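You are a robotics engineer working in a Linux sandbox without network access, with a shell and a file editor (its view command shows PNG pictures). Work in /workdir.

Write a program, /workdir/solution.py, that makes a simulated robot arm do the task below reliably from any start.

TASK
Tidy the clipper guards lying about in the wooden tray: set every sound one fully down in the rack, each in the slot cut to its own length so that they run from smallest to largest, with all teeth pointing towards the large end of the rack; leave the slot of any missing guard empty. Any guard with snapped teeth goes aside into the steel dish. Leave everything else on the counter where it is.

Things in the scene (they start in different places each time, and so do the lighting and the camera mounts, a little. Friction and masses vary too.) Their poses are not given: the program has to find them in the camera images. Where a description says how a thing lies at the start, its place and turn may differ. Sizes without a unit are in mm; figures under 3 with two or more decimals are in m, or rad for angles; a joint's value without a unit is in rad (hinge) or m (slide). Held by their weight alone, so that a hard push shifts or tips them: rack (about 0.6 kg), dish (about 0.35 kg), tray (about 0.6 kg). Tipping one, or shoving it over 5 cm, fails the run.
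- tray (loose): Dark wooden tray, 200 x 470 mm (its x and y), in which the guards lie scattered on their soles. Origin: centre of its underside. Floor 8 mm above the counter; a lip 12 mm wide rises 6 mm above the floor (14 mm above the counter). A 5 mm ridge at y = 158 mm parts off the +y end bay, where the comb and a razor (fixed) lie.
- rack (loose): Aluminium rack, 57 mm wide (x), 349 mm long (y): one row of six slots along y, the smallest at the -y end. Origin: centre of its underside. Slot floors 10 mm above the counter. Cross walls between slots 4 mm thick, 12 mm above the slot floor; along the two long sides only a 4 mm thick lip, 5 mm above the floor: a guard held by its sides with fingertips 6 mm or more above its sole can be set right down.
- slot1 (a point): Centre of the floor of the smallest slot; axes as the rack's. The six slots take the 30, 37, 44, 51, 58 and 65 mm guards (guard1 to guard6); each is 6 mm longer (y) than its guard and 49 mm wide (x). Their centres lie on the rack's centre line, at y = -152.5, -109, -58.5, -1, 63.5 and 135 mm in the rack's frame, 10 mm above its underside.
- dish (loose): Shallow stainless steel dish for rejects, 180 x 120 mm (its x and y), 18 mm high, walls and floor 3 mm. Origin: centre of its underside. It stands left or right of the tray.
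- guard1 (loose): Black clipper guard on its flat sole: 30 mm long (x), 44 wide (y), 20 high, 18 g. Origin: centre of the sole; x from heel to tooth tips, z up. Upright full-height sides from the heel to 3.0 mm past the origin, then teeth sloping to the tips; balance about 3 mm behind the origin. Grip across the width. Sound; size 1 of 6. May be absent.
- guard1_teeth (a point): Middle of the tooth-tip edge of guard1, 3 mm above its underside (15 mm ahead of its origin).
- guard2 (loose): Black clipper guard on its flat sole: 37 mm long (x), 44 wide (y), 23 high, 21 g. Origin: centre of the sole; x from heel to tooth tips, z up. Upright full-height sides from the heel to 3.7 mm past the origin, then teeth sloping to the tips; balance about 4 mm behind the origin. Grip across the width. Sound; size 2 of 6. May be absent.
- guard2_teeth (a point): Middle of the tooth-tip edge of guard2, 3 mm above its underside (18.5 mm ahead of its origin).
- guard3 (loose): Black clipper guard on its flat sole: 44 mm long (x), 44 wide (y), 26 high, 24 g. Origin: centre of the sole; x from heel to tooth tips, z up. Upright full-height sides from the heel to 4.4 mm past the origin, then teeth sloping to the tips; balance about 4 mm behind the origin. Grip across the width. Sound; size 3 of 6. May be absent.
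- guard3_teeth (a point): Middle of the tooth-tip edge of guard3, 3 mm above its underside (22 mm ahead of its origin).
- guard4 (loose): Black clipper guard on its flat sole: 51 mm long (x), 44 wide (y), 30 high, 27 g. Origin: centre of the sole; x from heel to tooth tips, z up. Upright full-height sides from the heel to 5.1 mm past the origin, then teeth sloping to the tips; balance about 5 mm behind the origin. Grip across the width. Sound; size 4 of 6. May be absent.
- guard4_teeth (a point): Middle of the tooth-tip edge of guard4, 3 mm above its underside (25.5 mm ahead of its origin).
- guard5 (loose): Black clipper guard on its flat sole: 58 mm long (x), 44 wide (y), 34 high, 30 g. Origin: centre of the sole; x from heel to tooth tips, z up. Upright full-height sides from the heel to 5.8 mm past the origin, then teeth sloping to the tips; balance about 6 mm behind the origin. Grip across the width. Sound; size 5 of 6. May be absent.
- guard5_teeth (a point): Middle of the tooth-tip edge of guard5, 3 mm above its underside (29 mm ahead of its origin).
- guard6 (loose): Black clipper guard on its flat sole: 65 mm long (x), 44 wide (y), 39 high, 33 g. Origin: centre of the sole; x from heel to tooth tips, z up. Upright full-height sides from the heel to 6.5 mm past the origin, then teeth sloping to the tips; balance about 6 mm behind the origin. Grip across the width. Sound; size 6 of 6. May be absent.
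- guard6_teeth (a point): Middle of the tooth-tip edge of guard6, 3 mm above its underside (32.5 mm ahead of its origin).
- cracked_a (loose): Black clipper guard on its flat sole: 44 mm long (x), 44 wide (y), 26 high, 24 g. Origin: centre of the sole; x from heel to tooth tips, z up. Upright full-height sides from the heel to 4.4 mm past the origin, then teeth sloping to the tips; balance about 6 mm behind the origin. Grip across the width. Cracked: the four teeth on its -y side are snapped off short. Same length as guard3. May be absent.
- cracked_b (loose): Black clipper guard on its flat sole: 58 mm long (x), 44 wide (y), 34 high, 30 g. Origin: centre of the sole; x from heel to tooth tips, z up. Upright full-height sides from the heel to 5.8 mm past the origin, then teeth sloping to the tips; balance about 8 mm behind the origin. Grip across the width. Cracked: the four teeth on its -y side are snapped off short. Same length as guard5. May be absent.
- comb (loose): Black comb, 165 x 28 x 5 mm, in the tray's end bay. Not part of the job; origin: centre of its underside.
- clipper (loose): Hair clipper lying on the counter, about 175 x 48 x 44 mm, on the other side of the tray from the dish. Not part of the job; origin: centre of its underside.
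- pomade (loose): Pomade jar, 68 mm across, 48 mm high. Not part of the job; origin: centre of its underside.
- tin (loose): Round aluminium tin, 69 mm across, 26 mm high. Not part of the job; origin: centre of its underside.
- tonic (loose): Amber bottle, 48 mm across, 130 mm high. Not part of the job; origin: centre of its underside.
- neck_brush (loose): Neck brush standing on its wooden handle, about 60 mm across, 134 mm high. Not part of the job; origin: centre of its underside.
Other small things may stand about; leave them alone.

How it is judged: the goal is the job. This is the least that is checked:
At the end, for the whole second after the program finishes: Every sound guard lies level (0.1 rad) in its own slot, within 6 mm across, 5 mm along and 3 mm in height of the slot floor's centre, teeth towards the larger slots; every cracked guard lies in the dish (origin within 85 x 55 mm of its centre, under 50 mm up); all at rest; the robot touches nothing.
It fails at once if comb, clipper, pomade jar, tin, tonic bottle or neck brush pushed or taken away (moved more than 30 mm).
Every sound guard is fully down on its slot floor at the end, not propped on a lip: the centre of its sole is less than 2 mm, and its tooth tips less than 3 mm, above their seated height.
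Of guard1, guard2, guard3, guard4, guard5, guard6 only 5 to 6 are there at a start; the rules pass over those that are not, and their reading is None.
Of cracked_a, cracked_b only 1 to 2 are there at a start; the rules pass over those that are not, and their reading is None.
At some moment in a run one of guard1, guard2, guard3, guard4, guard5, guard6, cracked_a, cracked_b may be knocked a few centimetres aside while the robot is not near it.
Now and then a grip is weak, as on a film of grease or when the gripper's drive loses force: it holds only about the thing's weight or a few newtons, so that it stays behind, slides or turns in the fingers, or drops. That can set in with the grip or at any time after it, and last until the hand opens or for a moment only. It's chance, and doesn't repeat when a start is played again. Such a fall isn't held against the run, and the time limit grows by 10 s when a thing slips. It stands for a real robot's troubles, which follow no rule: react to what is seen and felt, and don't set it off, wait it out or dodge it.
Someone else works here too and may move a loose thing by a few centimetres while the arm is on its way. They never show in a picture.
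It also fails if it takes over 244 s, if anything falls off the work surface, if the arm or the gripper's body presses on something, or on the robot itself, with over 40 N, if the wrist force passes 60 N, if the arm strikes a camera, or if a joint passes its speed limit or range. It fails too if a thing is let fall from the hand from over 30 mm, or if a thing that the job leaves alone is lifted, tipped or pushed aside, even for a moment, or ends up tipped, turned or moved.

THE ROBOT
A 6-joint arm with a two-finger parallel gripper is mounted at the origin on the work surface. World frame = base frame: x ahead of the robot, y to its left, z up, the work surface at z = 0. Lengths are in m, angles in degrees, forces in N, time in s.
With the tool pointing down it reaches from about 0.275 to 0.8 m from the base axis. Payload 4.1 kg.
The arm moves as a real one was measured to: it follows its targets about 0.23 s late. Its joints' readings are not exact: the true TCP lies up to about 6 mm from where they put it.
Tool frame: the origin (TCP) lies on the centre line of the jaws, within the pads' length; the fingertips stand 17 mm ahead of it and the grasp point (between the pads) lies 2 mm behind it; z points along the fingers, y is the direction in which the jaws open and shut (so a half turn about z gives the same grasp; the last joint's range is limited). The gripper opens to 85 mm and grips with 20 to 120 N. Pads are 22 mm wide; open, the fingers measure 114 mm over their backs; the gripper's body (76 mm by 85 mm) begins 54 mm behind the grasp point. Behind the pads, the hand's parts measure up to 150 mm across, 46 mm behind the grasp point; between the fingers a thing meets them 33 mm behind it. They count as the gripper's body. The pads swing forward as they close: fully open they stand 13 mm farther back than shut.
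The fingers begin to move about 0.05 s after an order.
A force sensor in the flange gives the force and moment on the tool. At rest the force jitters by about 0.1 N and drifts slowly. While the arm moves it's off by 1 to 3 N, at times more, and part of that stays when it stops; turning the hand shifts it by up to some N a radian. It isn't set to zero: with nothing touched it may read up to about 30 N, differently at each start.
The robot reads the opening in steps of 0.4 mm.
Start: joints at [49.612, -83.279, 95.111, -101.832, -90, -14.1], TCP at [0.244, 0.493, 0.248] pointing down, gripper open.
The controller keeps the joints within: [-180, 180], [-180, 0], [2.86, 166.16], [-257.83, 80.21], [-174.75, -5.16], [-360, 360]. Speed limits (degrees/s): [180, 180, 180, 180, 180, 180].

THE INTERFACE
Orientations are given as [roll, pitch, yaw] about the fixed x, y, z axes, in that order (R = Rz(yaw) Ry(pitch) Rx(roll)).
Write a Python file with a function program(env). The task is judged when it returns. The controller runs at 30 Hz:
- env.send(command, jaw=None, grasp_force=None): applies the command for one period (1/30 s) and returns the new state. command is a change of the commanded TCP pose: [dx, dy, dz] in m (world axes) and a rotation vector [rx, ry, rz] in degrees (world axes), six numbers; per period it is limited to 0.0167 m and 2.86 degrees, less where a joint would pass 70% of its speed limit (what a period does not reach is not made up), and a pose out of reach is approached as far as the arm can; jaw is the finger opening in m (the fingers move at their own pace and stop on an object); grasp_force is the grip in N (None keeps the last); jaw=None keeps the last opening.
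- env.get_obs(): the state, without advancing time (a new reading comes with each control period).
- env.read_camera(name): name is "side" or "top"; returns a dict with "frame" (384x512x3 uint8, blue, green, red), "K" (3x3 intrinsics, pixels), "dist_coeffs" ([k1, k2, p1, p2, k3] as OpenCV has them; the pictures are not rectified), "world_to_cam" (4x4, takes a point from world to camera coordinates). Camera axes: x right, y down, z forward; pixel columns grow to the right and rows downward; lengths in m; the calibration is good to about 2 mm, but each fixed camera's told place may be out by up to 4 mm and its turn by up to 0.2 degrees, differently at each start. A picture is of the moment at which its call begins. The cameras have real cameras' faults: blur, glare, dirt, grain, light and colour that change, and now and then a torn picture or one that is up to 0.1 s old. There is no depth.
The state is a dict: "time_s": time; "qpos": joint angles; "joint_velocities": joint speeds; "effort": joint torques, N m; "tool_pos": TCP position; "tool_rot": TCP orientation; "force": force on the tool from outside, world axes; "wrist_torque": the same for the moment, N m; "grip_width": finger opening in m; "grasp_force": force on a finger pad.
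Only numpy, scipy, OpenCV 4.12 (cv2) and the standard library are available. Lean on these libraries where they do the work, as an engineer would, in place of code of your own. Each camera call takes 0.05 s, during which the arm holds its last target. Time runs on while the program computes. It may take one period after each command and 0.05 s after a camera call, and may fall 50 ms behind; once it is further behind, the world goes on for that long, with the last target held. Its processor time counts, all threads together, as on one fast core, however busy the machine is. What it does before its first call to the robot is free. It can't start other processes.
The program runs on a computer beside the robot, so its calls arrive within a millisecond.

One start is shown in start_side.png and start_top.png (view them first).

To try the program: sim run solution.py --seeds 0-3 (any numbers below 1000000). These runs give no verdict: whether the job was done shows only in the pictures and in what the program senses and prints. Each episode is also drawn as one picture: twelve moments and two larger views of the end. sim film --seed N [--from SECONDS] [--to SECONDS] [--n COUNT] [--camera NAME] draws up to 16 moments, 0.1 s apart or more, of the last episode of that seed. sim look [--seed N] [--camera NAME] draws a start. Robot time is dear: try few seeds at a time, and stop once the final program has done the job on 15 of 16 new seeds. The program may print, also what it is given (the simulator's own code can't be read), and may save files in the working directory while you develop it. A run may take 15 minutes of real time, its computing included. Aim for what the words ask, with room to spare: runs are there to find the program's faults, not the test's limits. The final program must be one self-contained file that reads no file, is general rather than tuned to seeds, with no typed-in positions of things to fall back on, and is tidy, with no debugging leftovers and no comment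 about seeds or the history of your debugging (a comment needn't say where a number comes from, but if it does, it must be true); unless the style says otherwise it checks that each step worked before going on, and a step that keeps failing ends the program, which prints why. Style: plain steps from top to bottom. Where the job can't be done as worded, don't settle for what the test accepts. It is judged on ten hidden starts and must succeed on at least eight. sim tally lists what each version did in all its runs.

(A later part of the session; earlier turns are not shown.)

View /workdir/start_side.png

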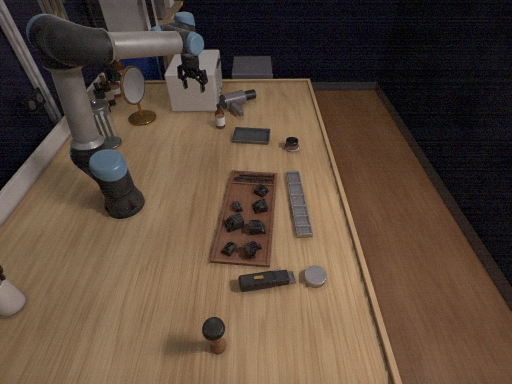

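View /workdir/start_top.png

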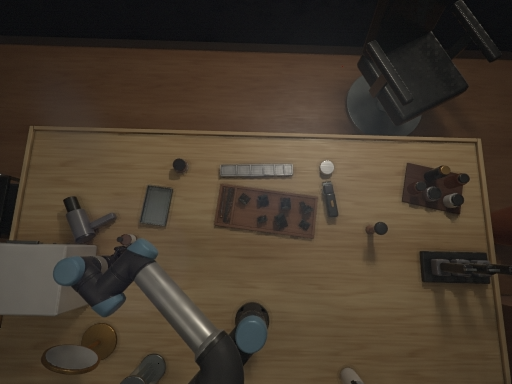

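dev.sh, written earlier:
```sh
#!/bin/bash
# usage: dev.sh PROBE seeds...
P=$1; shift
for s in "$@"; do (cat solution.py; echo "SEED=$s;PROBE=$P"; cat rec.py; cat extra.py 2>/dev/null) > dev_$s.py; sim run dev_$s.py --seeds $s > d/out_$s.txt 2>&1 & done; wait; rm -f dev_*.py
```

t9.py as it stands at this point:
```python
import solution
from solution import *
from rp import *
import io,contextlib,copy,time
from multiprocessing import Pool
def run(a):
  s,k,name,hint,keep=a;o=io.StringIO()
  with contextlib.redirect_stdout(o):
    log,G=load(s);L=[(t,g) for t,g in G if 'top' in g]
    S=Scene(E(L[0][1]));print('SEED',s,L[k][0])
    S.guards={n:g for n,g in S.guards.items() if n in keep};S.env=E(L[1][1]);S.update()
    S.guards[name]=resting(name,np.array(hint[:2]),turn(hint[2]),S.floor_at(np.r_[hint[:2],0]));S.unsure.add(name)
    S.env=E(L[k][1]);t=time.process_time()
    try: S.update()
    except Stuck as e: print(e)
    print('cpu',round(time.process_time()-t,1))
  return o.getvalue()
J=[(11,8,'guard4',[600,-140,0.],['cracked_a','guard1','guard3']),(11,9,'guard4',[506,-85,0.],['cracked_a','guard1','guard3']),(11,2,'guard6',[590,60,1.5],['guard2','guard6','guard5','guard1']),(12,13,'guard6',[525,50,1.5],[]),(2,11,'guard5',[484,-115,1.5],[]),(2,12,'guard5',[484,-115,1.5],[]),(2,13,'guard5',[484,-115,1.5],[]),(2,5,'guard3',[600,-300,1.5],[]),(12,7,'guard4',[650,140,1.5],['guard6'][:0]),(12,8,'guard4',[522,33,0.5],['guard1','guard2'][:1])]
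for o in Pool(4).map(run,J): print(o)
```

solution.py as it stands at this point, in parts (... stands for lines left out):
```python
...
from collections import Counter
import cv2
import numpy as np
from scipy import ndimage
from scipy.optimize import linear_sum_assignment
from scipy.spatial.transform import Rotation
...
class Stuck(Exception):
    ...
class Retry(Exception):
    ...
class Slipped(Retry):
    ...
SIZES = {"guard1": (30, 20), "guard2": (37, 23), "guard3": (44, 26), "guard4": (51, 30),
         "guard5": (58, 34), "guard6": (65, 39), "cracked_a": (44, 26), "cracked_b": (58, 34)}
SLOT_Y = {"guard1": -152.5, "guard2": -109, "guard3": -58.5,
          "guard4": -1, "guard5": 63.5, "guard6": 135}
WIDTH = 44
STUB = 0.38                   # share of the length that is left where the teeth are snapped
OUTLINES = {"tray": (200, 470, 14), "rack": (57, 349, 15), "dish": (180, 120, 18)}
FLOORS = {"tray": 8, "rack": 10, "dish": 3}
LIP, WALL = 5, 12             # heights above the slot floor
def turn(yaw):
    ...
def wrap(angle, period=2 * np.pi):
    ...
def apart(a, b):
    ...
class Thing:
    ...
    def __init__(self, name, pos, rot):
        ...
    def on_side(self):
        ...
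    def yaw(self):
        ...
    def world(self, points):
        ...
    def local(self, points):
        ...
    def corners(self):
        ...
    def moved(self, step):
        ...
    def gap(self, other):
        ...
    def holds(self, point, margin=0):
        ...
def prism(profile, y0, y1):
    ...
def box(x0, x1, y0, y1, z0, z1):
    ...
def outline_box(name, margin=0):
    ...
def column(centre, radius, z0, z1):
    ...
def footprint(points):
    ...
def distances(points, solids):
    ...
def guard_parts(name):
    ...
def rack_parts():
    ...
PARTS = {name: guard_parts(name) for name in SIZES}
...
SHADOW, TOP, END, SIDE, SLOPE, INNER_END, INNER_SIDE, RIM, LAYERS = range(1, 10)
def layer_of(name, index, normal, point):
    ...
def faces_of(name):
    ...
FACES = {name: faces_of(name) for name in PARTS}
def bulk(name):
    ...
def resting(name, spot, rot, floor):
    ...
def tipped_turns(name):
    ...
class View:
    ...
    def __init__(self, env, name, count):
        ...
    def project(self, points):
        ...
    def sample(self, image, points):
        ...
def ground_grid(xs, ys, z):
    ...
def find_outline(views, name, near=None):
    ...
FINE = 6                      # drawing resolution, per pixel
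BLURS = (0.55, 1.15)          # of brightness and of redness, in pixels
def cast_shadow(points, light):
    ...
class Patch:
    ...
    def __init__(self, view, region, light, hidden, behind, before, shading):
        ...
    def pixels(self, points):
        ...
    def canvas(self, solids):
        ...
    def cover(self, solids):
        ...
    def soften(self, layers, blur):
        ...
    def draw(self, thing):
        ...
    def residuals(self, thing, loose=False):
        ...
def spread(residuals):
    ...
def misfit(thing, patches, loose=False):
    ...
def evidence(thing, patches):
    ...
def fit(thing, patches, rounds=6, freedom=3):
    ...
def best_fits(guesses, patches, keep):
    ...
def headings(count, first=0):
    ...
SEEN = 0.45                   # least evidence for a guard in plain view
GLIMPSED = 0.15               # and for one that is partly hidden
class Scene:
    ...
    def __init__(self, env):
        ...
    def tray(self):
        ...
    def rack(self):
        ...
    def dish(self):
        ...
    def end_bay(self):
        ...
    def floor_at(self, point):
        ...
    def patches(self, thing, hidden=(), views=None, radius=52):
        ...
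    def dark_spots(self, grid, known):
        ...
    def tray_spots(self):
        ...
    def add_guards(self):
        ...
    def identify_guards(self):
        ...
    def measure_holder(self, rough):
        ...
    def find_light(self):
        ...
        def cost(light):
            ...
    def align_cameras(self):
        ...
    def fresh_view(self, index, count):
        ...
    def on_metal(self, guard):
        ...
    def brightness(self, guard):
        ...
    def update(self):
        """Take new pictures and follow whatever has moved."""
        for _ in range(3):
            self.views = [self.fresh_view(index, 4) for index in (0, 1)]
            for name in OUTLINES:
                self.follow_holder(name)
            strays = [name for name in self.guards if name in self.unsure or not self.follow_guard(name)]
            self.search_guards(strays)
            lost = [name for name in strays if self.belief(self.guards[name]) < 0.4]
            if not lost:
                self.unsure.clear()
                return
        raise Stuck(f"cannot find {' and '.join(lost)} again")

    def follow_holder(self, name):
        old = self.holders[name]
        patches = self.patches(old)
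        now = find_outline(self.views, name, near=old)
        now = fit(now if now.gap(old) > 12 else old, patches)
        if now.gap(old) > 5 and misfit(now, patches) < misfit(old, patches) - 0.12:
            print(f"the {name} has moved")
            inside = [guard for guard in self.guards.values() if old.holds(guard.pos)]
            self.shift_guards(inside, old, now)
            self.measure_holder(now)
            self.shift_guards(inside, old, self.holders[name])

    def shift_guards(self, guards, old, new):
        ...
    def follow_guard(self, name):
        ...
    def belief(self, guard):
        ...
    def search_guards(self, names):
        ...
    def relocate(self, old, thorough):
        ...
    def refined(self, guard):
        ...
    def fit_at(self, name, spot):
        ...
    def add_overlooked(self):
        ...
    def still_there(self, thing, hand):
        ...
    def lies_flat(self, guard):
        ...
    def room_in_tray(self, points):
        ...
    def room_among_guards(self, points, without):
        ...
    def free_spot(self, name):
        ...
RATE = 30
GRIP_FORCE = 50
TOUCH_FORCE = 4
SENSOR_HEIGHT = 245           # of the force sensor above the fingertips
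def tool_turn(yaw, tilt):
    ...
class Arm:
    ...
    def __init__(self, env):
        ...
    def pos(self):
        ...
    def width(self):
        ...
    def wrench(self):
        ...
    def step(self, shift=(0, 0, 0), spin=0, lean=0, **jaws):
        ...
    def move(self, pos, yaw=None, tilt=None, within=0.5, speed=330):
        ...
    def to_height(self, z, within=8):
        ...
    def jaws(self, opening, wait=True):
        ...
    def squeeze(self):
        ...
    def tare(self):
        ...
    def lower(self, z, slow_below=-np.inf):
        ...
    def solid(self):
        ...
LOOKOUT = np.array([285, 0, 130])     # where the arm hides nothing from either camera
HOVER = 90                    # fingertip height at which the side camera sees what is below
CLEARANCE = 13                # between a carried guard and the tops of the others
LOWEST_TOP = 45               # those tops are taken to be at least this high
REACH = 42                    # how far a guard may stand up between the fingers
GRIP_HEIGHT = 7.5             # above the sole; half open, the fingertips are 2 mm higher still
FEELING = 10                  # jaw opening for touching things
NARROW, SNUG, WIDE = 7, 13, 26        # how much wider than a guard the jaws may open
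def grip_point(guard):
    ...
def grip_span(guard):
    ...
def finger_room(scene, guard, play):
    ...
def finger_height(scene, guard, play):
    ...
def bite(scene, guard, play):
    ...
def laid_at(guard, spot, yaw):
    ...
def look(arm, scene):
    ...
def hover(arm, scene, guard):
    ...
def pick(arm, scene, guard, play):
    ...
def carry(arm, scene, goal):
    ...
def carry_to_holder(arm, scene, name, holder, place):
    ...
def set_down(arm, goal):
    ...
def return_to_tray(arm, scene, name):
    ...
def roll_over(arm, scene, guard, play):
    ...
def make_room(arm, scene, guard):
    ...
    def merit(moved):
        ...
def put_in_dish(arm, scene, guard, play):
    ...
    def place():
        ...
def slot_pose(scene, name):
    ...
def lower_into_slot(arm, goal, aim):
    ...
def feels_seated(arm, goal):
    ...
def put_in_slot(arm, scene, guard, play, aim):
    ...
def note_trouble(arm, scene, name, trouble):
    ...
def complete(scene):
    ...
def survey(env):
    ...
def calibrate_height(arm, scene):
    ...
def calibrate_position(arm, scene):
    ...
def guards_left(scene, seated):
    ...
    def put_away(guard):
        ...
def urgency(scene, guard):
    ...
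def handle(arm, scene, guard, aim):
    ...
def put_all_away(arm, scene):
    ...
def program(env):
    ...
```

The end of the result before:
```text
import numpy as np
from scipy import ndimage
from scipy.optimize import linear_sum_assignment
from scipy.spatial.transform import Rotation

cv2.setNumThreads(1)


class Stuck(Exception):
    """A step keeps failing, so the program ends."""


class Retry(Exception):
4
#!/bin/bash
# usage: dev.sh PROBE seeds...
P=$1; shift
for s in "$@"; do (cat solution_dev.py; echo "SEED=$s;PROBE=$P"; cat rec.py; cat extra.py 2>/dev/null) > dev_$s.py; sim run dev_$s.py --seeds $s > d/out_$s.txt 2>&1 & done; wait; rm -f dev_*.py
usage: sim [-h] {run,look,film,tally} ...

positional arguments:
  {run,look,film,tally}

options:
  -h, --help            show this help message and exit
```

```bash
cd /workdir && for s in 100 101 102 103; do sim run solution.py --seeds $s > d/fin_$s.txt 2>&1 & done; wait; tail -n 40 d/fin_10[0-3].txt
```

```text
==> d/fin_100.txt <==
seed 100: ran (132.97 s, 13.16 s of it while the program computed)
  peaks (forces smoothed over 0.04 s; joint_speed as a share of its limit): {'wrist_N': 18.87, 'joint_speed': 0.56}; upsets: ['cracked_b knocked at 7.1 s']
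  printed:
    found cracked_b, guard1, guard2, guard3, guard4, guard5, guard6
    guard6: seated
    guard3: seated
    guard2: seated
    guard5: seated
    cracked_b: set down in the dish
    guard4: seated
    guard1: seated
    the rack has moved
    all guards are put away
seed 100 drawn, picture: /workdir/pics/film_39_100.png
1 run

==> d/fin_101.txt <==
seed 101: ran (115.97 s, 7.95 s of it while the program computed)
  peaks (forces smoothed over 0.04 s; joint_speed as a share of its limit): {'wrist_N': 16.46, 'joint_speed': 0.58}; upsets: ['guard3 knocked at 26.4 s']
  printed:
    found cracked_a, guard1, guard3, guard4, guard5, guard6
    guard6: seated
    guard5: seated
    guard4: seated
    guard3: seated
    cracked_a: set down in the dish
    guard1: seated
    all guards are put away
seed 101 drawn, picture: /workdir/pics/film_40_101.png
1 run

==> d/fin_102.txt <==
seed 102: ran (195.1 s, 37.83 s of it while the program computed)
  peaks (forces smoothed over 0.04 s; joint_speed as a share of its limit): {'wrist_N': 17.47, 'joint_speed': 0.56}; upsets: ['rack was moved 26 mm at 8.8 s', 'guard5 knocked at 9.4 s']
  printed:
    found cracked_a, cracked_b, guard1, guard2, guard3, guard4, guard5, guard6
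    the rack has moved
    guard6: slipped out of the fingers
    guard6: seated
    cracked_b: set down in the dish
    guard4: seated
    guard3: seated
    guard2: seated
    guard1: seated
    cracked_a: set down in the dish
    guard5: seated
    all guards are put away
seed 102 drawn, picture: /workdir/pics/film_42_102.png
1 run

==> d/fin_103.txt <==
seed 103: ran (143.22 s, 14.5 s of it while the program computed)
  peaks (forces smoothed over 0.04 s; joint_speed as a share of its limit): {'wrist_N': 20.78, 'joint_speed': 0.56}; upsets: ['rack was moved 18 mm at 10.0 s', 'guard6 knocked at 32.2 s']
  printed:
    found cracked_a, cracked_b, guard1, guard2, guard3, guard4, guard6
    the rack has moved
    guard4: seated
    guard3: seated
    cracked_a: set down in the dish
    guard2: seated
    guard1: seated
    guard6: hemmed in, sliding it clear
    guard6: seated
    cracked_b: set down in the dish
    all guards are put away
seed 103 drawn, picture: /workdir/pics/film_41_103.png
1 run
```

View /workdir/pics/film_39_100.png

View /workdir/pics/film_42_102.png

```bash
cd /workdir && cat rec.py rp.py v2.py
```

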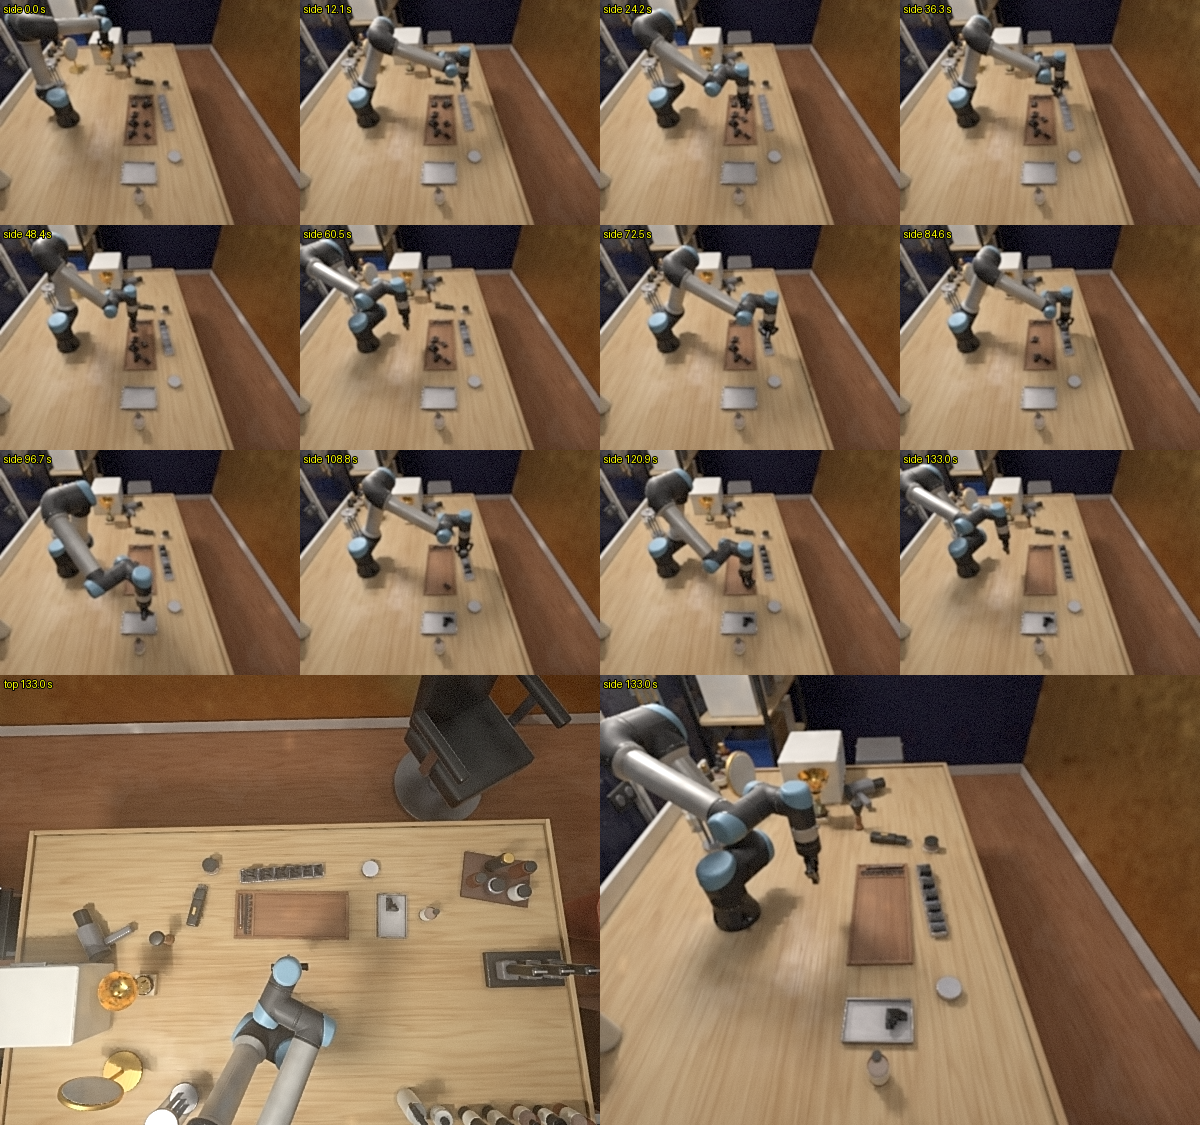

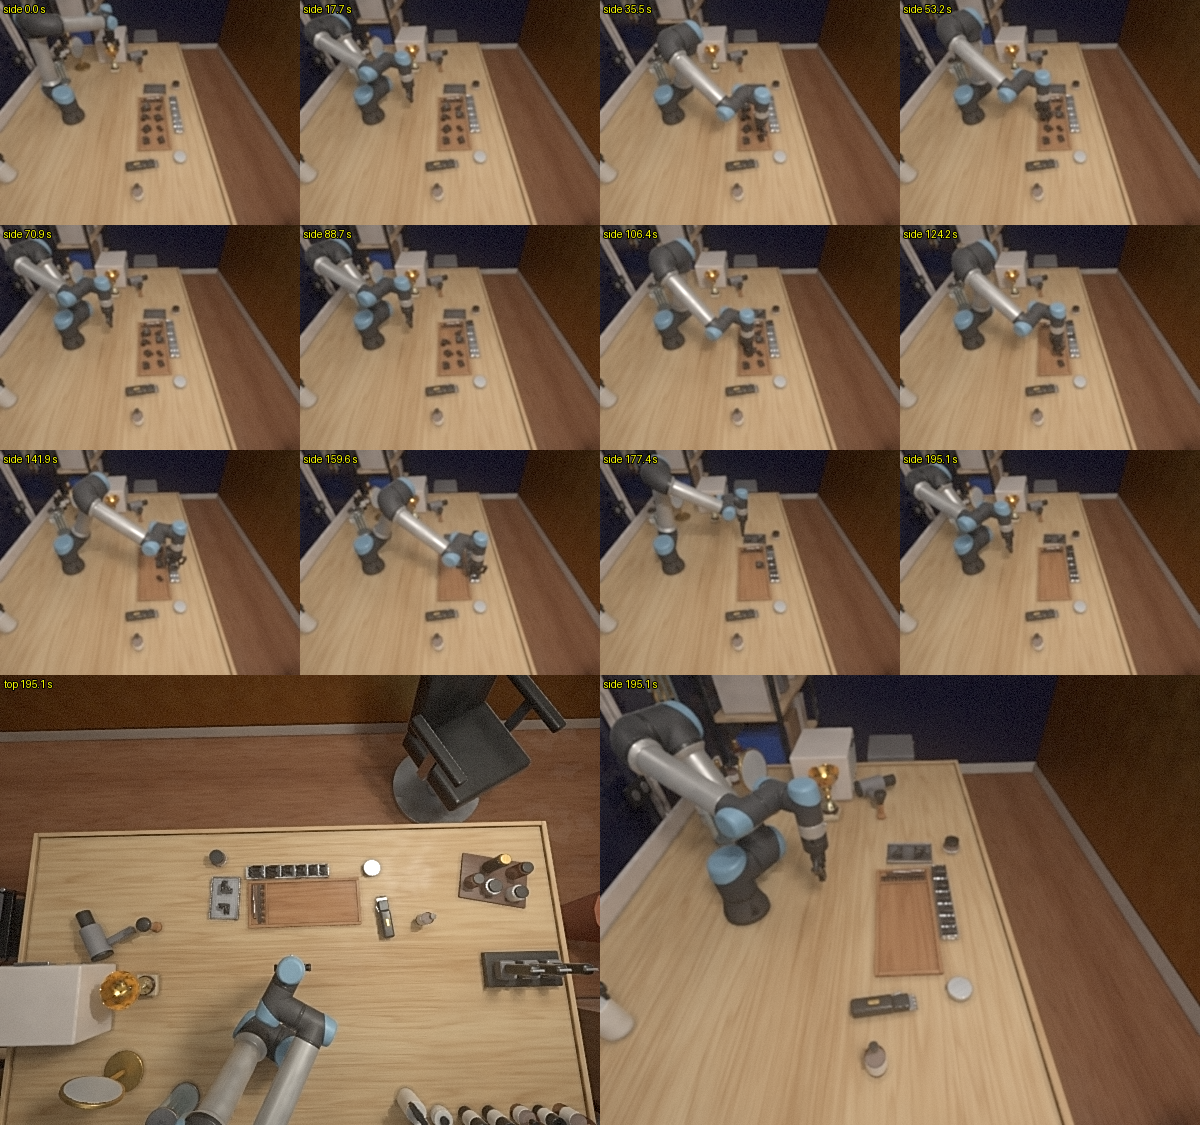

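```text

import pickle as _pk, time as _tm, traceback as _tb
_program = program
class _Env:
    def __init__(s, env): s.env=env; s.log=[]; s.shots=[]
    def get_obs(s): return s.env.get_obs()
    def send(s,c,**k):
        o=s.env.send(c,**k); s.log.append((np.array(c),k,o)); return o
    def read_camera(s,n):
        r=s.env.read_camera(n); s.shots.append((len(s.log),n,dict(r,frame=r['frame'][90:340,110:400].copy()))); return r
def probe(arm, goal, point):
    global PROBE
    if PROBE<=0: return
    PROBE-=1
    arm.move(point+[0,0,3.3],within=.3); out=[]
    for ax in (0,1):
        for sg in (1,-1):
            u=goal.rot[:,ax]*sg; arm.wait(.15); w=[]
            for i in range(4): arm.step(); w.append(arm.wrench)
            w=np.mean(w,0)
            for i in range(45):
                arm.step(u*.15); d=arm.wrench-w
                if (d[4]*u[0]-d[3]*u[1])>.15: break
            out.append((arm.pos-point)@u); arm.move(point+[0,0,3.3],within=.3)
    print('  PROBE along err %.1f (play %.1f) across err %.1f (play %.1f)'%((out[1]-out[0])/2,out[0]+out[1],(out[3]-out[2])/2,out[2]+out[3]))
    arm.lower(point[2]-1.5,np.inf)
def program(env):
    e=_Env(env)
    try: _program(e)
    except Exception: print(_tb.format_exc())
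    print('end',round(env.get_obs()['time_s'],1))
    _pk.dump((e.log,e.shots),open('/workdir/d/run_%d.pk'%SEED,'wb'))
import pickle,numpy as np
def load(s):
    log,shots=pickle.load(open('d/run_%s.pk'%s,'rb'));G={}
    for i,n,r in shots:
        F=np.full((384,512,3),100,np.uint8);F[90:340,110:400]=r['frame'];G.setdefault(i,{}).setdefault(n,[]).append(dict(r,frame=F))
    return log,[(log[i-1][2]['time_s'] if i else 0,g) for i,g in G.items()]
class E:
    def __init__(s,D): s.D=D;s.i=0
    def read_camera(s,n): s.i+=1;return s.D[n][s.i%len(s.D[n])]
import sys,cv2
from rp import *
log,G=load(sys.argv[1]);L=[(t,g) for t,g in G if 'top' in g];O=[]
print([round(t) for t,g in L])
for i in eval(sys.argv[2]):
        t,g=L[i];m=lambda c:np.mean([f['frame'] for f in g[c]],0)
        n=lambda a:np.clip((a-np.percentile(a,.5))/(np.percentile(a,97)-np.percentile(a,.5))*255,0,255).astype(np.uint8)
        x,y,u,v=eval(sys.argv[3])
        o=cv2.resize(np.vstack([n(m('top')[y:y+70,x:x+80]),n(m('side')[v:v+80,u:u+80])]),None,fx=6,fy=6,interpolation=cv2.INTER_CUBIC);cv2.putText(o,'%.1f'%t,(5,25),0,.8,(0,0,255),2);O.append(o)
while len(O)%4: O.append(O[0]*0)
cv2.imwrite('d/o.png',np.vstack([np.hstack(O[i:i+4]) for i in range(0,len(O),4)]))
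```

```bash
cd /workdir && ./dev.sh 0 100 102; cat d/out_100.txt d/out_102.txt
```

```text
seed 100: ran (128.02 s, 8.2 s of it while the program computed)
  peaks (forces smoothed over 0.04 s; joint_speed as a share of its limit): {'wrist_N': 19.03, 'joint_speed': 0.56}; upsets: ['cracked_b knocked at 7.1 s']
  printed:
    found cracked_b, guard1, guard2, guard3, guard4, guard5, guard6
      still rack 1.06 3 0.0
      floor 1.44
      still rack 0.94 8 0.06
      still guard2 1.21 9 0.3
      grip 42.7 51.1 None
      down 0.4
      tray:5.1/0.05  rack:0.9/0.02  dish:0.7/0.00  6:1.3/0.72  5:1.7/0.72  4:0.7/0.90  b:6.3/0.37  3:0.8/1.18  2:12.3/1.36  1:1.4/0.64
      search [('cracked_b', 0.97, [471.0, -162.0, 8.0], 4, [0.0, 0.0, 1.0]), ('guard1', 0.87, [527.0, -183.0, 8.0], 39, [0.0, 0.0, 1.0])]
      calib guard2 True [-4.  -3.9  0. ] 3.6
    - guard6 23.4 38 [534.  92.   8.] [0. 0. 1.]
      still guard6 0.77 1 -0.03
      grip 43.1 53.7 None
      still rack 0.84 9 0.03
      slot 1.74 [1. 0. 0.]
      feel 0.14
    guard6: seated
      tray:5.1/0.06  rack:1.3/0.02  dish:0.5/0.00  6:0.49  5:0.3/0.88  4:0.3/0.92  3:0.3/1.18  2:0.8/1.22  b:0.3/0.81  1:0.7/0.95
    - guard3 39.8 32 [447. 102.   8.] [0. 0. 1.]
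      still guard3 1.25 11 0.49
      grip 42.7 52.2 None
      still rack 0.66 8 -0.03
      slot 2.36 [1. 0. 0.]
      feel -0.02
    guard3: seated
      tray:4.6/0.04  rack:1.8/0.02  dish:0.9/-0.00  6:0.52  5:0.1/0.88  4:0.7/1.03  3:0.45  2:0.7/1.17  b:0.4/0.85  1:0.3/0.96
    - guard2 55.0 11 [514. -42.   8.] [0. 0. 1.]
      still guard2 1.03 4 0.05
      grip 42.7 51.6 None
      still rack 0.6 5 -0.01
      slot 1.84 [1. 0. 0.]
      feel 0.13
    guard2: seated
      tray:4.6/0.04  rack:2.2/0.03  dish:0.7/-0.00  6:0.52  5:0.6/0.92  4:0.7/1.08  3:0.46  2:0.46  b:0.7/0.84  1:0.4/0.98
    - guard5 69.3 11 [443. -82.   8.] [0. 0. 1.]
      still guard5 1.11 1 -0.01
      grip 43.1 53.3 None
      still rack 0.64 12 0.06
      slot 2.38 [1. 0. 0.]
      feel -0.03
    guard5: seated
      tray:5.0/0.05  rack:3.8/0.05  dish:0.8/0.00  6:0.50  5:0.50  4:1.1/1.00  3:0.43  2:0.46  b:2.3/0.93  1:0.8/0.95
    - cracked_b 84.8 36 [ 471. -163.    8.] [0. 0. 1.]
      still cracked_b 0.9 8 0.06
      grip 43.1 53.3 None
      still dish 0.76 12 0.12
      down 1.68
    cracked_b: set down in the dish
      tray:4.8/0.05  rack:2.2/0.03  dish:0.5/0.00  6:0.51  5:0.50  4:0.7/1.01  3:0.45  2:0.47  b:0.34  1:1.5/1.12
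    - guard4 97.2 99 [447.   2.   8.] [0. 0. 1.]
      still guard4 0.73 7 -0.04
      grip 43.1 49.9 None
      still rack 0.58 9 0.03
      slot 2.28 [1. 0. 0.]
      feel -0.06
    guard4: seated
      tray:4.6/0.04  rack:5.2/0.11  dish:0.6/0.01  6:0.51  5:0.51  4:0.47  3:0.45  2:0.47  b:0.33  1:0.4/1.06
    - guard1 111.3 99 [ 527. -183.    8.] [0. 0. 1.]
      still guard1 0.95 8 0.07
      grip 42.3 51.1 None
      still rack 0.18 24 -0.08
      slot 1.49 [1. 0. 0.]
      feel 0.16
    guard1: seated
      tray:4.3/0.04  rack:5.4/0.16the rack has moved
      dish:0.5/0.00  6:0.48  5:0.49  4:0.46  3:0.43  2:0.49  b:0.33  1:0.42
    all guards are put away
    end 126.6
seed 100 drawn, picture: /workdir/pics/film_44_100.png
1 run
seed 102: ran (167.49 s, 23.77 s of it while the program computed)
  peaks (forces smoothed over 0.04 s; joint_speed as a share of its limit): {'wrist_N': 17.37, 'joint_speed': 0.56}; upsets: ['rack was moved 26 mm at 5.6 s', 'guard5 knocked at 9.4 s']
  printed:
    found cracked_a, cracked_b, guard1, guard2, guard3, guard4, guard5, guard6
      still rack 0.34 24 -0.49
      tray:4.0/0.02  rack:27.1/0.95the rack has moved
      dish:2.1/-0.01  4:0.1/1.48  5:0.4/1.21  3:0.1/1.42  b:0.3/1.21  6:0.1/1.20  2:0.2/1.49  a:0.2/1.19  1:0.1/1.40
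      still rack 0.9 7 0.07
      floor 1.7
      still rack 0.91 10 0.17
      still guard2 1.66 10 0.56
      grip 42.7 52.2 None
      down 0.71
      tray:4.2/0.02  rack:0.9/0.01  dish:2.0/0.02  4:0.1/1.50  5:19.0/0.42  3:0.2/1.45  b:0.4/1.17  6:0.1/1.20  2:8.8/1.58  a:2.7/0.53  1:0.3/1.46
      search [('guard5', 0.67, [602.0, -17.0, 8.0], 3, [0.0, 0.0, 1.0]), ('cracked_a', 0.82, [588.0, 57.0, 8.0], 157, [0.0, 0.0, 1.0])]
      search [('guard5', 0.67, [602.0, -17.0, 8.0], 3, [0.0, 0.0, 1.0]), ('cracked_a', 0.83, [588.0, 57.0, 8.0], 157, [0.0, 0.0, 1.0])]
      calib guard2 True [2.  5.2 0. ] 0.6
    - guard6 29.0 32 [499.  50.   8.] [0. 0. 1.]
      still guard6 1.43 1 -0.02
      grip 43.1 52.8 None
      still rack 0.81 10 0.19
      slot None [1. 0. 0.]
      feel -0.06
    guard6: seated
      tray:3.5/0.01  rack:0.5/0.00  dish:0.1/0.00  4:0.2/1.51  3:0.1/1.42  b:1.1/1.27  6:0.45  2:0.2/1.45  1:0.4/1.44  a:0.2/1.04  5:0.5/0.84
      search [('guard5', 0.68, [601.0, -17.0, 8.0], 3, [0.0, 0.0, 1.0])]
    - cracked_b 45.7 29 [502. -44.   8.] [0. 0. 1.]
      still cracked_b 1.3 4 0.09
      grip 43.1 53.1 None
      still dish 1.17 5 0.02
      down 1.75
    cracked_b: set down in the dish
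      tray:2.9/0.00  rack:0.4/0.00  dish:0.1/-0.00  4:0.1/1.51  3:0.1/1.44  b:0.65  6:0.46  2:0.1/1.45  1:0.3/1.42  a:0.4/1.07  5:0.7/0.82
      search [('guard5', 0.67, [602.0, -17.0, 8.0], 3, [0.0, 0.0, 1.0])]
    - guard4 61.8 29 [ 505. -137.    8.] [0. 0. 1.]
      still guard4 1.57 2 0.19
      grip 43.1 52.7 None
      still rack 0.79 11 0.18
      slot 1.97 [1. 0. 0.]
      feel -0.17
    guard4: seated
      tray:2.5/-0.01  rack:0.4/0.00  dish:0.2/-0.01  4:0.42  3:0.2/1.41  b:0.65  6:0.45  2:0.2/1.40  1:0.4/1.42  a:0.4/1.04  5:1.2/0.84
      search [('guard5', 0.67, [601.0, -17.0, 8.0], 3, [0.0, 0.0, 1.0])]
    - guard3 78.7 60 [ 504. -224.    8.] [0. 0. 1.]
      still guard3 1.46 16 0.47
      grip 42.7 52.6 None
      still rack 0.66 13 -0.07
      slot 1.57 [1. 0. 0.]
      feel -0.19
    guard3: seated
      tray:3.0/0.01  rack:0.7/0.01  dish:0.1/-0.00  4:0.41  3:0.44  b:0.65  6:0.45  2:0.1/1.45  1:0.2/1.43  a:0.1/1.08  5:0.5/0.82
      search [('guard5', 0.68, [600.0, -17.0, 8.0], 3, [0.0, 0.0, 1.0])]
    - guard2 95.1 15 [ 593. -209.    8.] [0. 0. 1.]
      still guard2 1.36 13 0.27
      grip 42.7 52.3 None
      still rack 0.72 5 0.01
      slot 0.98 [1. 0. 0.]
      feel -0.11
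    guard2: seated
      tray:3.3/0.01  rack:0.9/0.02  dish:0.3/-0.01  4:0.41  3:0.45  b:0.64  6:0.45  2:0.48  1:0.2/1.45  a:0.4/1.08  5:0.4/0.84
      search [('guard5', 0.68, [600.0, -17.0, 8.0], 3, [0.0, 0.0, 1.0])]
    - guard1 111.0 51 [ 591. -130.    8.] [0. 0. 1.]
      still guard1 1.44 9 0.29
      grip 42.3 51.1 None
    guard1: slipped out of the fingers
      tray:3.4/0.01  rack:0.9/0.02  dish:0.2/-0.01  4:0.41  3:0.45  b:0.64  6:0.45  2:0.49  a:0.2/1.08  5:0.3/0.84
      search [('guard1', 1.02, [590.0, -131.0, 8.0], 33, [0.0, 0.0, 1.0]), ('guard5', 0.68, [600.0, -17.0, 8.0], 3, [0.0, 0.0, 1.0])]
      search [('guard1', 1.02, [590.0, -131.0, 8.0], 33, [0.0, 0.0, 1.0]), ('guard5', 0.68, [600.0, -17.0, 8.0], 3, [0.0, 0.0, 1.0])]
    - guard1 118.2 51 [ 590. -131.    8.] [0. 0. 1.]
      still guard1 1.45 11 0.33
      grip 42.3 51.0 None
      still rack 0.46 13 0.0
      slot 1.27 [1. 0. 0.]
      feel -0.08
    guard1: seated
      tray:3.1/0.01  rack:0.7/0.01  dish:0.3/-0.00  4:0.41  3:0.44  b:0.64  6:0.45  2:0.47  a:0.6/1.07  5:0.2/0.84  1:0.56
      search [('guard5', 0.68, [600.0, -17.0, 8.0], 4, [0.0, 0.0, 1.0])]
    - cracked_a 137.0 4 [588.  57.   8.] [0. 0. 1.]
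      still cracked_a 1.07 4 -0.12
      grip 42.7 52.3 None
      still dish 1.13 4 0.04
      down 0.39
    cracked_a: set down in the dish
      tray:3.1/0.01  rack:0.6/0.01  dish:0.3/-0.00  4:0.41  3:0.45  b:0.63  6:0.45  2:0.47  a:0.62  1:0.56  5:0.6/0.91
    - guard5 150.2 56 [600. -17.   8.] [0. 0. 1.]
      still guard5 1.14 1 -0.01
      grip 43.1 53.4 None
      still rack 0.69 12 0.1
      slot 1.36 [1. 0. 0.]
      feel -0.13
    guard5: seated
      tray:69.5/-0.43  rack:0.4/-0.01  dish:0.3/0.00  4:0.41  3:0.45  b:0.65  6:0.45  2:0.49  a:0.63  1:0.58  5:0.43
    all guards are put away
    end 166.1
seed 102 drawn, picture: /workdir/pics/film_43_102.png
1 run
```

```bash
cd /workdir && python3 - <<'E'
s=open('solution_dev.py').read()
def r(a,b):
    global s
    assert s.count(a)==1,(a,s.count(a))
    s=s.replace(a,b)
r('''        if now.gap(old) > 5 and misfit(now, patches) < misfit(old, patches) - 0.12:
            print(f"the {name} has moved")
            inside = [guard for guard in self.guards.values() if old.holds(guard.pos)]
''','''        inside = [guard for guard in self.guards.values() if old.holds(guard.pos)]
        # The more of the rack is covered by guards, the less exact its fit is.
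        doubt = 5 + (len(inside) if name == "rack" else 0)
        if now.gap(old) > doubt and misfit(now, patches) < misfit(old, patches) - 0.12:
            print(f"the {name} has moved")
''')
r('''            self.search_guards(strays)
            lost = [name for name in strays if self.belief(self.guards[name]) < 0.4]
''','''            before = dict(self.guards)
            self.search_guards(strays)
            lost = []
            for name in strays:
                guard = self.guards[name]
                belief = self.belief(guard)
                if belief < 0.4:
                    lost.append(name)
                elif 0.6 < belief < 0.8 and guard.gap(before[name]) < 3 and not self.on_metal(guard):
                    self.clarity[name] *= belief / 0.8        # it has not moved, but shows less clearly there
''')
open('solution_dev.py','w').write(s)
import re; s=''.join(l for l in open('/workdir/solution_dev.py') if '#DEV' not in l); s=re.sub(r'\n{4,}','\n\n\n',s); open('/workdir/solution.py','w').write(s)
E
awk 'length>120{print FILENAME":"FNR": "length}' solution.py; python3 -c "import solution"
cat > ends.py <<'E'
import sys,glob,cv2,numpy as np,os
O=[]
for s in sys.argv[1:]:
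    f=max(glob.glob(f'pics/film_*_{s}.png'),key=os.path.getmtime);I=cv2.imread(f)
    a=cv2.resize(I[835:955,170:440],None,fx=3.6,fy=3.6,interpolation=cv2.INTER_CUBIC)
    b=cv2.resize(I[825:1065,820:1000],None,fx=1.8,fy=1.8,interpolation=cv2.INTER_CUBIC)
    o=np.hstack([a,b]);cv2.putText(o,s,(5,25),0,.9,(0,0,255),2);O.append(o)
cv2.imwrite('d/ends.png',np.vstack(O))
E
for s in 104 105 106 107; do sim run solution.py --seeds $s > d/fin_$s.txt 2>&1 & done; wait; cat d/fin_10[4-7].txt; python3 ends.py 101 103; cp d/ends.png d/ends0.png; python3 ends.py 104 105 106 107
```

View /workdir/d/ends0.png

View /workdir/d/ends.png

```text
seed 104: ran (160.03 s, 9.15 s of it while the program computed)
  peaks (forces smoothed over 0.04 s; joint_speed as a share of its limit): {'wrist_N': 20.6, 'joint_speed': 0.6}; upsets: ['guard1 knocked at 30.4 s']
  printed:
    found cracked_b, guard1, guard2, guard3, guard4, guard6
    guard6: seated
    cracked_b: set down in the dish
    guard4: seated
    guard3: seated
    guard2: seated
    guard1: landed on a lip, stepping aside
    guard1: landed on a lip, stepping aside
    guard1: landed on a lip, stepping aside
    guard1: landed on a lip, stepping aside
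    guard1: landed on a lip, stepping aside
    guard1: landed on a lip, stepping aside
    guard1: does not go into its slot as held, so it goes back to the tray
    guard1: landed on a lip, stepping aside
    guard1: landed on a lip, stepping aside
    guard1: landed on a lip, stepping aside
    guard1: landed on a lip, stepping aside
    guard1: landed on a lip, stepping aside
    guard1: landed on a lip, stepping aside
    guard1: does not go into its slot as held, so it goes back to the tray
    guard1: seated
    all guards are put away
seed 104 drawn, picture: /workdir/pics/film_48_104.png
1 run
seed 105: ran (138.87 s, 9.78 s of it while the program computed)
  peaks (forces smoothed over 0.04 s; joint_speed as a share of its limit): {'wrist_N': 14.65, 'joint_speed': 0.58}; upsets: ['rack was moved 29 mm at 8.3 s', 'guard4 knocked at 31.4 s']
  printed:
    found cracked_a, guard1, guard2, guard3, guard4, guard5, guard6
    the rack has moved
    guard6: landed on a wall, stepping aside
    guard6: seated
    guard5: seated
    guard4: seated
    cracked_a: set down in the dish
    guard3: seated
    guard2: seated
    guard1: seated
    all guards are put away
seed 105 drawn, picture: /workdir/pics/film_47_105.png
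1 run
seed 106: ran (129.67 s, 9.48 s of it while the program computed)
  peaks (forces smoothed over 0.04 s; joint_speed as a share of its limit): {'wrist_N': 14.49, 'joint_speed': 0.54}; upsets: ['guard2 knocked at 39.2 s']
  printed:
    found cracked_a, guard1, guard2, guard3, guard4, guard6
    guard6: slipped out of the fingers
    guard6: slipped out of the fingers
    guard6: seated
    guard4: seated
    cracked_a: set down in the dish
    guard3: seated
    guard2: seated
    guard1: seated
    all guards are put away
seed 106 drawn, picture: /workdir/pics/film_45_106.png
1 run
seed 107: ran (135.99 s, 10.49 s of it while the program computed)
  peaks (forces smoothed over 0.04 s; joint_speed as a share of its limit): {'wrist_N': 18.58, 'joint_speed': 0.52}; upsets: ['guard3 knocked at 48.1 s']
  printed:
    found cracked_a, cracked_b, guard1, guard2, guard3, guard4, guard5
    guard5: landed on a lip, stepping aside
    guard5: seated
    cracked_b: set down in the dish
    guard4: seated
    cracked_a: set down in the dish
    guard3: seated
    guard2: seated
    guard1: slipped out of the fingers
    guard1: seated
    all guards are put away
seed 107 drawn, picture: /workdir/pics/film_46_107.png
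1 run
```

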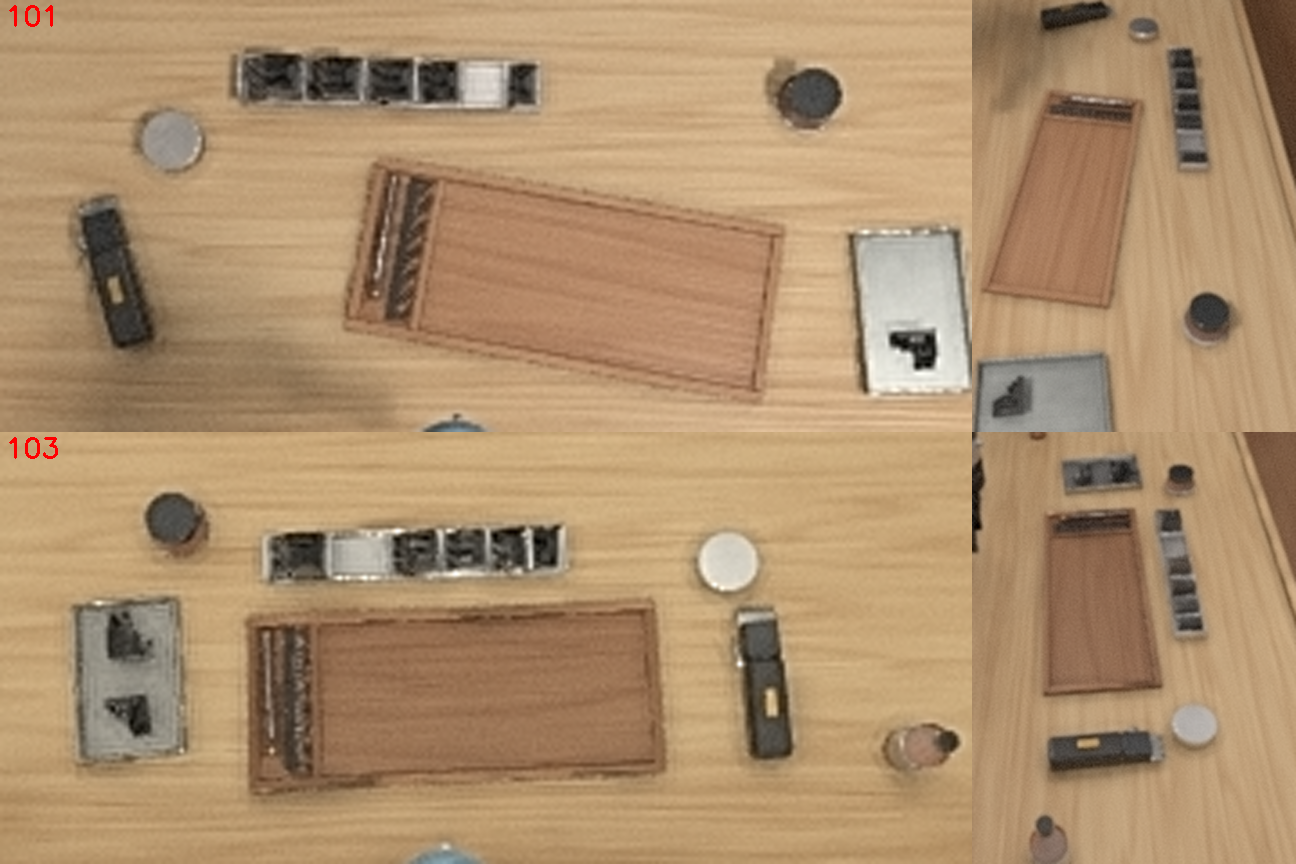

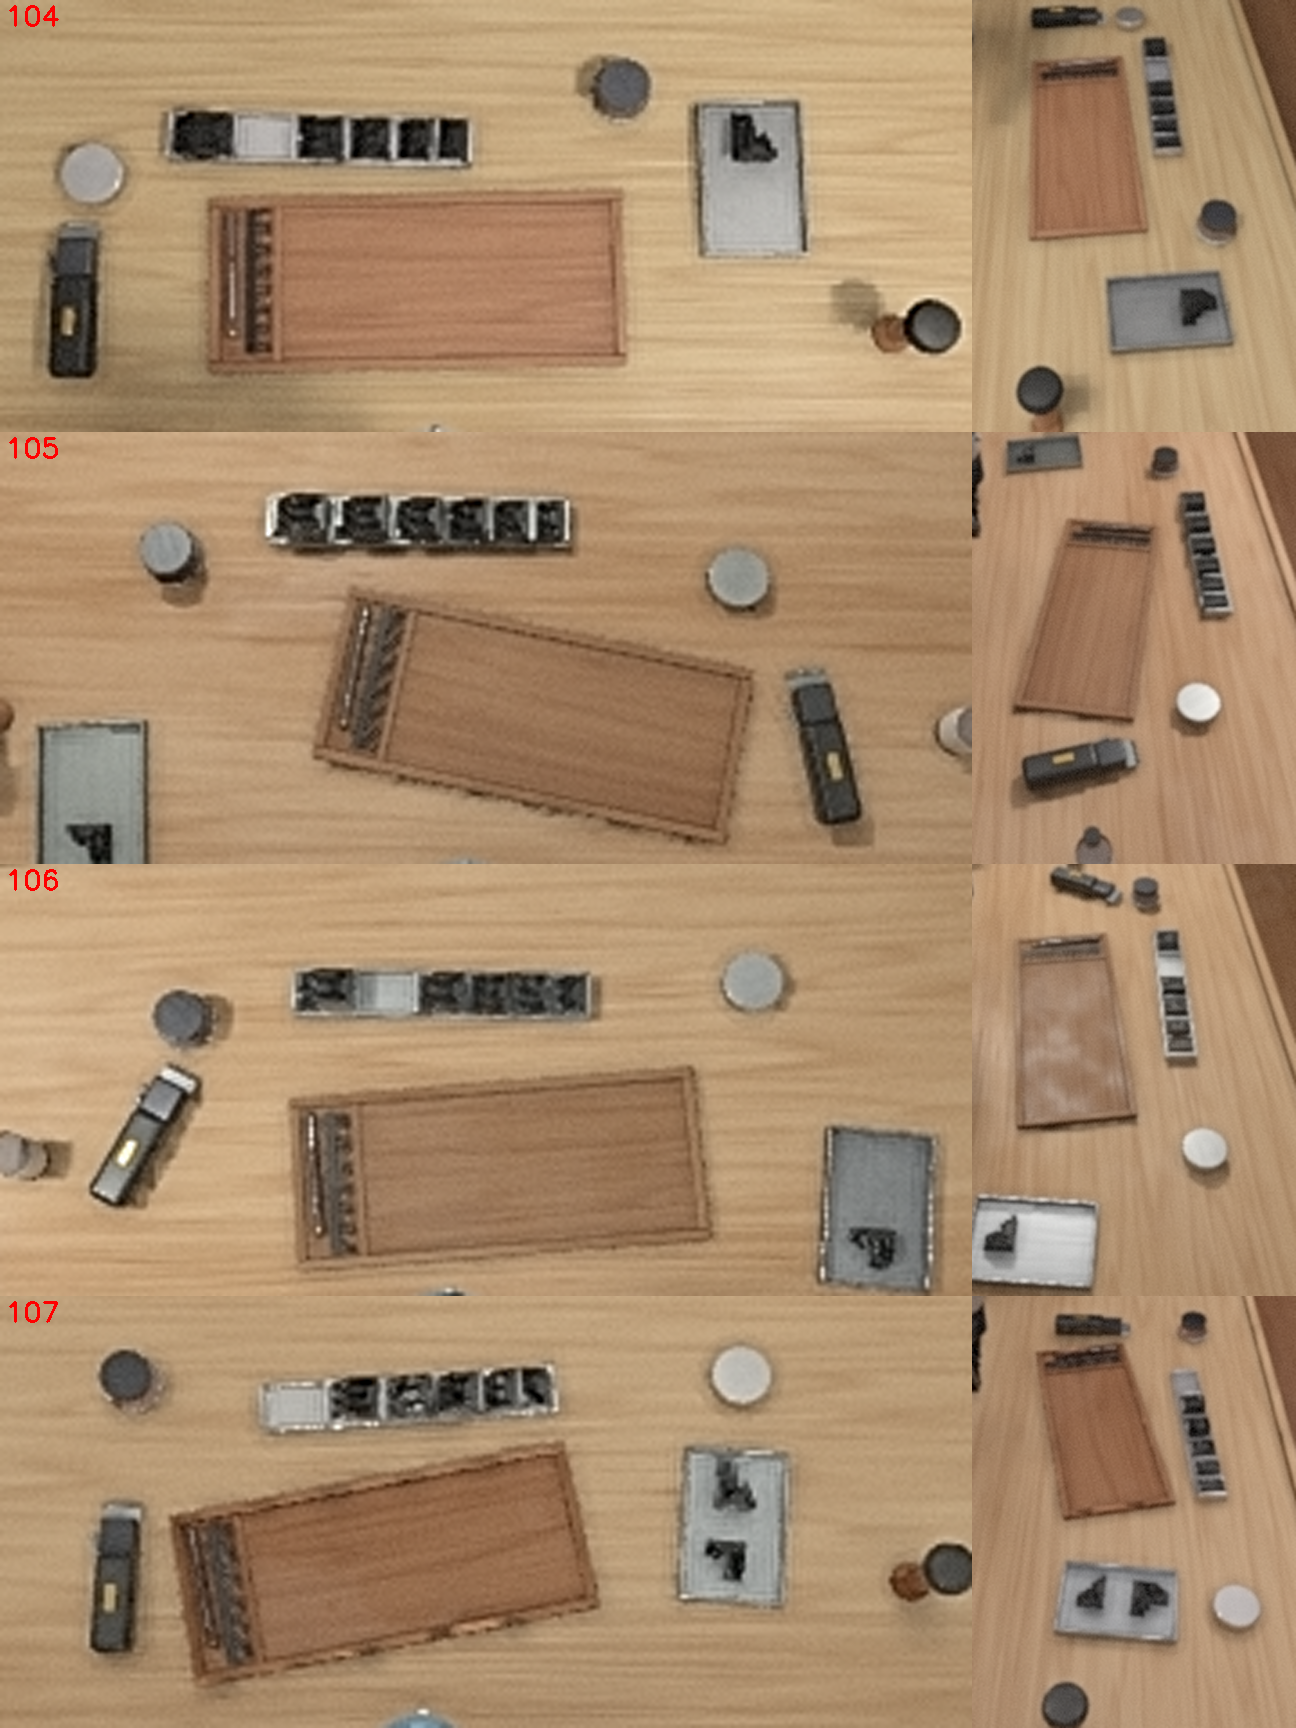

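```bash
cd /workdir && ./dev.sh 0 104; cat d/out_104.txt
```

```text
seed 104: ran (110.37 s, 5.49 s of it while the program computed)
  peaks (forces smoothed over 0.04 s; joint_speed as a share of its limit): {'wrist_N': 20.58, 'joint_speed': 0.6}; upsets: ['guard1 knocked at 29.7 s']
  printed:
    found cracked_b, guard1, guard2, guard3, guard4, guard6
      still rack 1.0 6 0.16
      floor 1.75
      still rack 0.91 12 0.07
      still guard2 2.05 1 -0.01
      grip 42.7 50.0 None
      down 0.74
      tray:0.2/-0.00  rack:0.8/0.02  dish:0.0/0.00  6:0.3/1.25  4:0.2/1.49  3:0.1/1.69  b:0.3/1.26  2:9.3/1.80  1:0.3/1.83
      calib guard2 True [-6.5  2.7  0. ] 0.3
    - guard6 22.6 19 [534. -45.   8.] [0. 0. 1.]
      still guard6 1.53 3 0.5
      grip 43.1 53.4 None
      still rack 0.86 11 0.05
      slot 2.02 [1. 0. 0.]
      feel 0.18
    guard6: seated
      tray:0.4/0.00  rack:0.2/0.00  dish:0.1/-0.00  6:0.29  4:0.2/1.48  3:0.2/1.69  b:0.1/1.32  2:0.2/1.76  1:20.8/0.67
      search [('guard1', 0.91, [560.0, 27.0, 8.0], 0, [0.0, 0.0, 1.0])]
    - cracked_b 37.9 19 [446. -58.   8.] [0. 0. 1.]
      still cracked_b 1.54 1 -0.01
      grip 43.1 52.1 None
      still dish 0.96 7 0.18
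      down 2.8
    cracked_b: set down in the dish
      tray:0.7/0.00  rack:0.2/0.00  dish:0.2/0.00  6:0.30  4:0.3/1.48  3:0.1/1.67  b:0.33  2:0.5/1.79  1:0.1/1.60
    - guard4 51.0 29 [440. 131.   8.] [0. 0. 1.]
      still guard4 1.68 2 0.14
      grip 43.1 53.0 None
      still rack 0.81 10 0.05
      slot 2.26 [1. 0. 0.]
      feel -0.24
    guard4: seated
      tray:0.6/-0.00  rack:0.3/0.00  dish:0.2/0.00  6:0.30  4:0.28  3:0.2/1.68  b:0.34  2:0.2/1.82  1:0.1/1.60
    - guard3 65.5 99 [ 447. -143.    8.] [0. 0. 1.]
      still guard3 1.59 18 0.56
      grip 42.7 52.4 None
      still rack 0.82 8 0.01
      slot 1.95 [1. 0. 0.]
      feel -0.29
    guard3: seated
      tray:0.8/0.00  rack:0.3/0.00  dish:0.1/0.00  6:0.29  4:0.29  3:0.30  b:0.35  2:0.5/1.68  1:0.1/1.54
    - guard2 80.1 65 [449.  30.   8.] [0. 0. 1.]
      still guard2 1.97 10 0.9
      grip 42.7 51.0 None
      still rack 0.37 17 -0.0
      slot 2.08 [1. 0. 0.]
      feel -0.49
    guard2: seated
      tray:0.4/-0.00  rack:0.6/0.01  dish:0.1/0.00  6:0.29  4:0.28  3:0.29  b:0.34  2:0.31  1:0.2/1.62
    - guard1 93.9 62 [560.  27.   8.] [0. 0. 1.]
      still guard1 1.72 15 0.52
      grip 42.3 50.6 None
      still rack 0.08 25 -0.05
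      slot 1.38 [1. 0. 0.]
      feel -0.49
    guard1: seated
      tray:0.6/-0.00  rack:0.8/0.01  dish:0.1/0.00  6:0.31  4:0.28  3:0.29  b:0.33  2:0.31  1:0.30
    all guards are put away
    end 109.0
seed 104 drawn, picture: /workdir/pics/film_49_104.png
1 run
```

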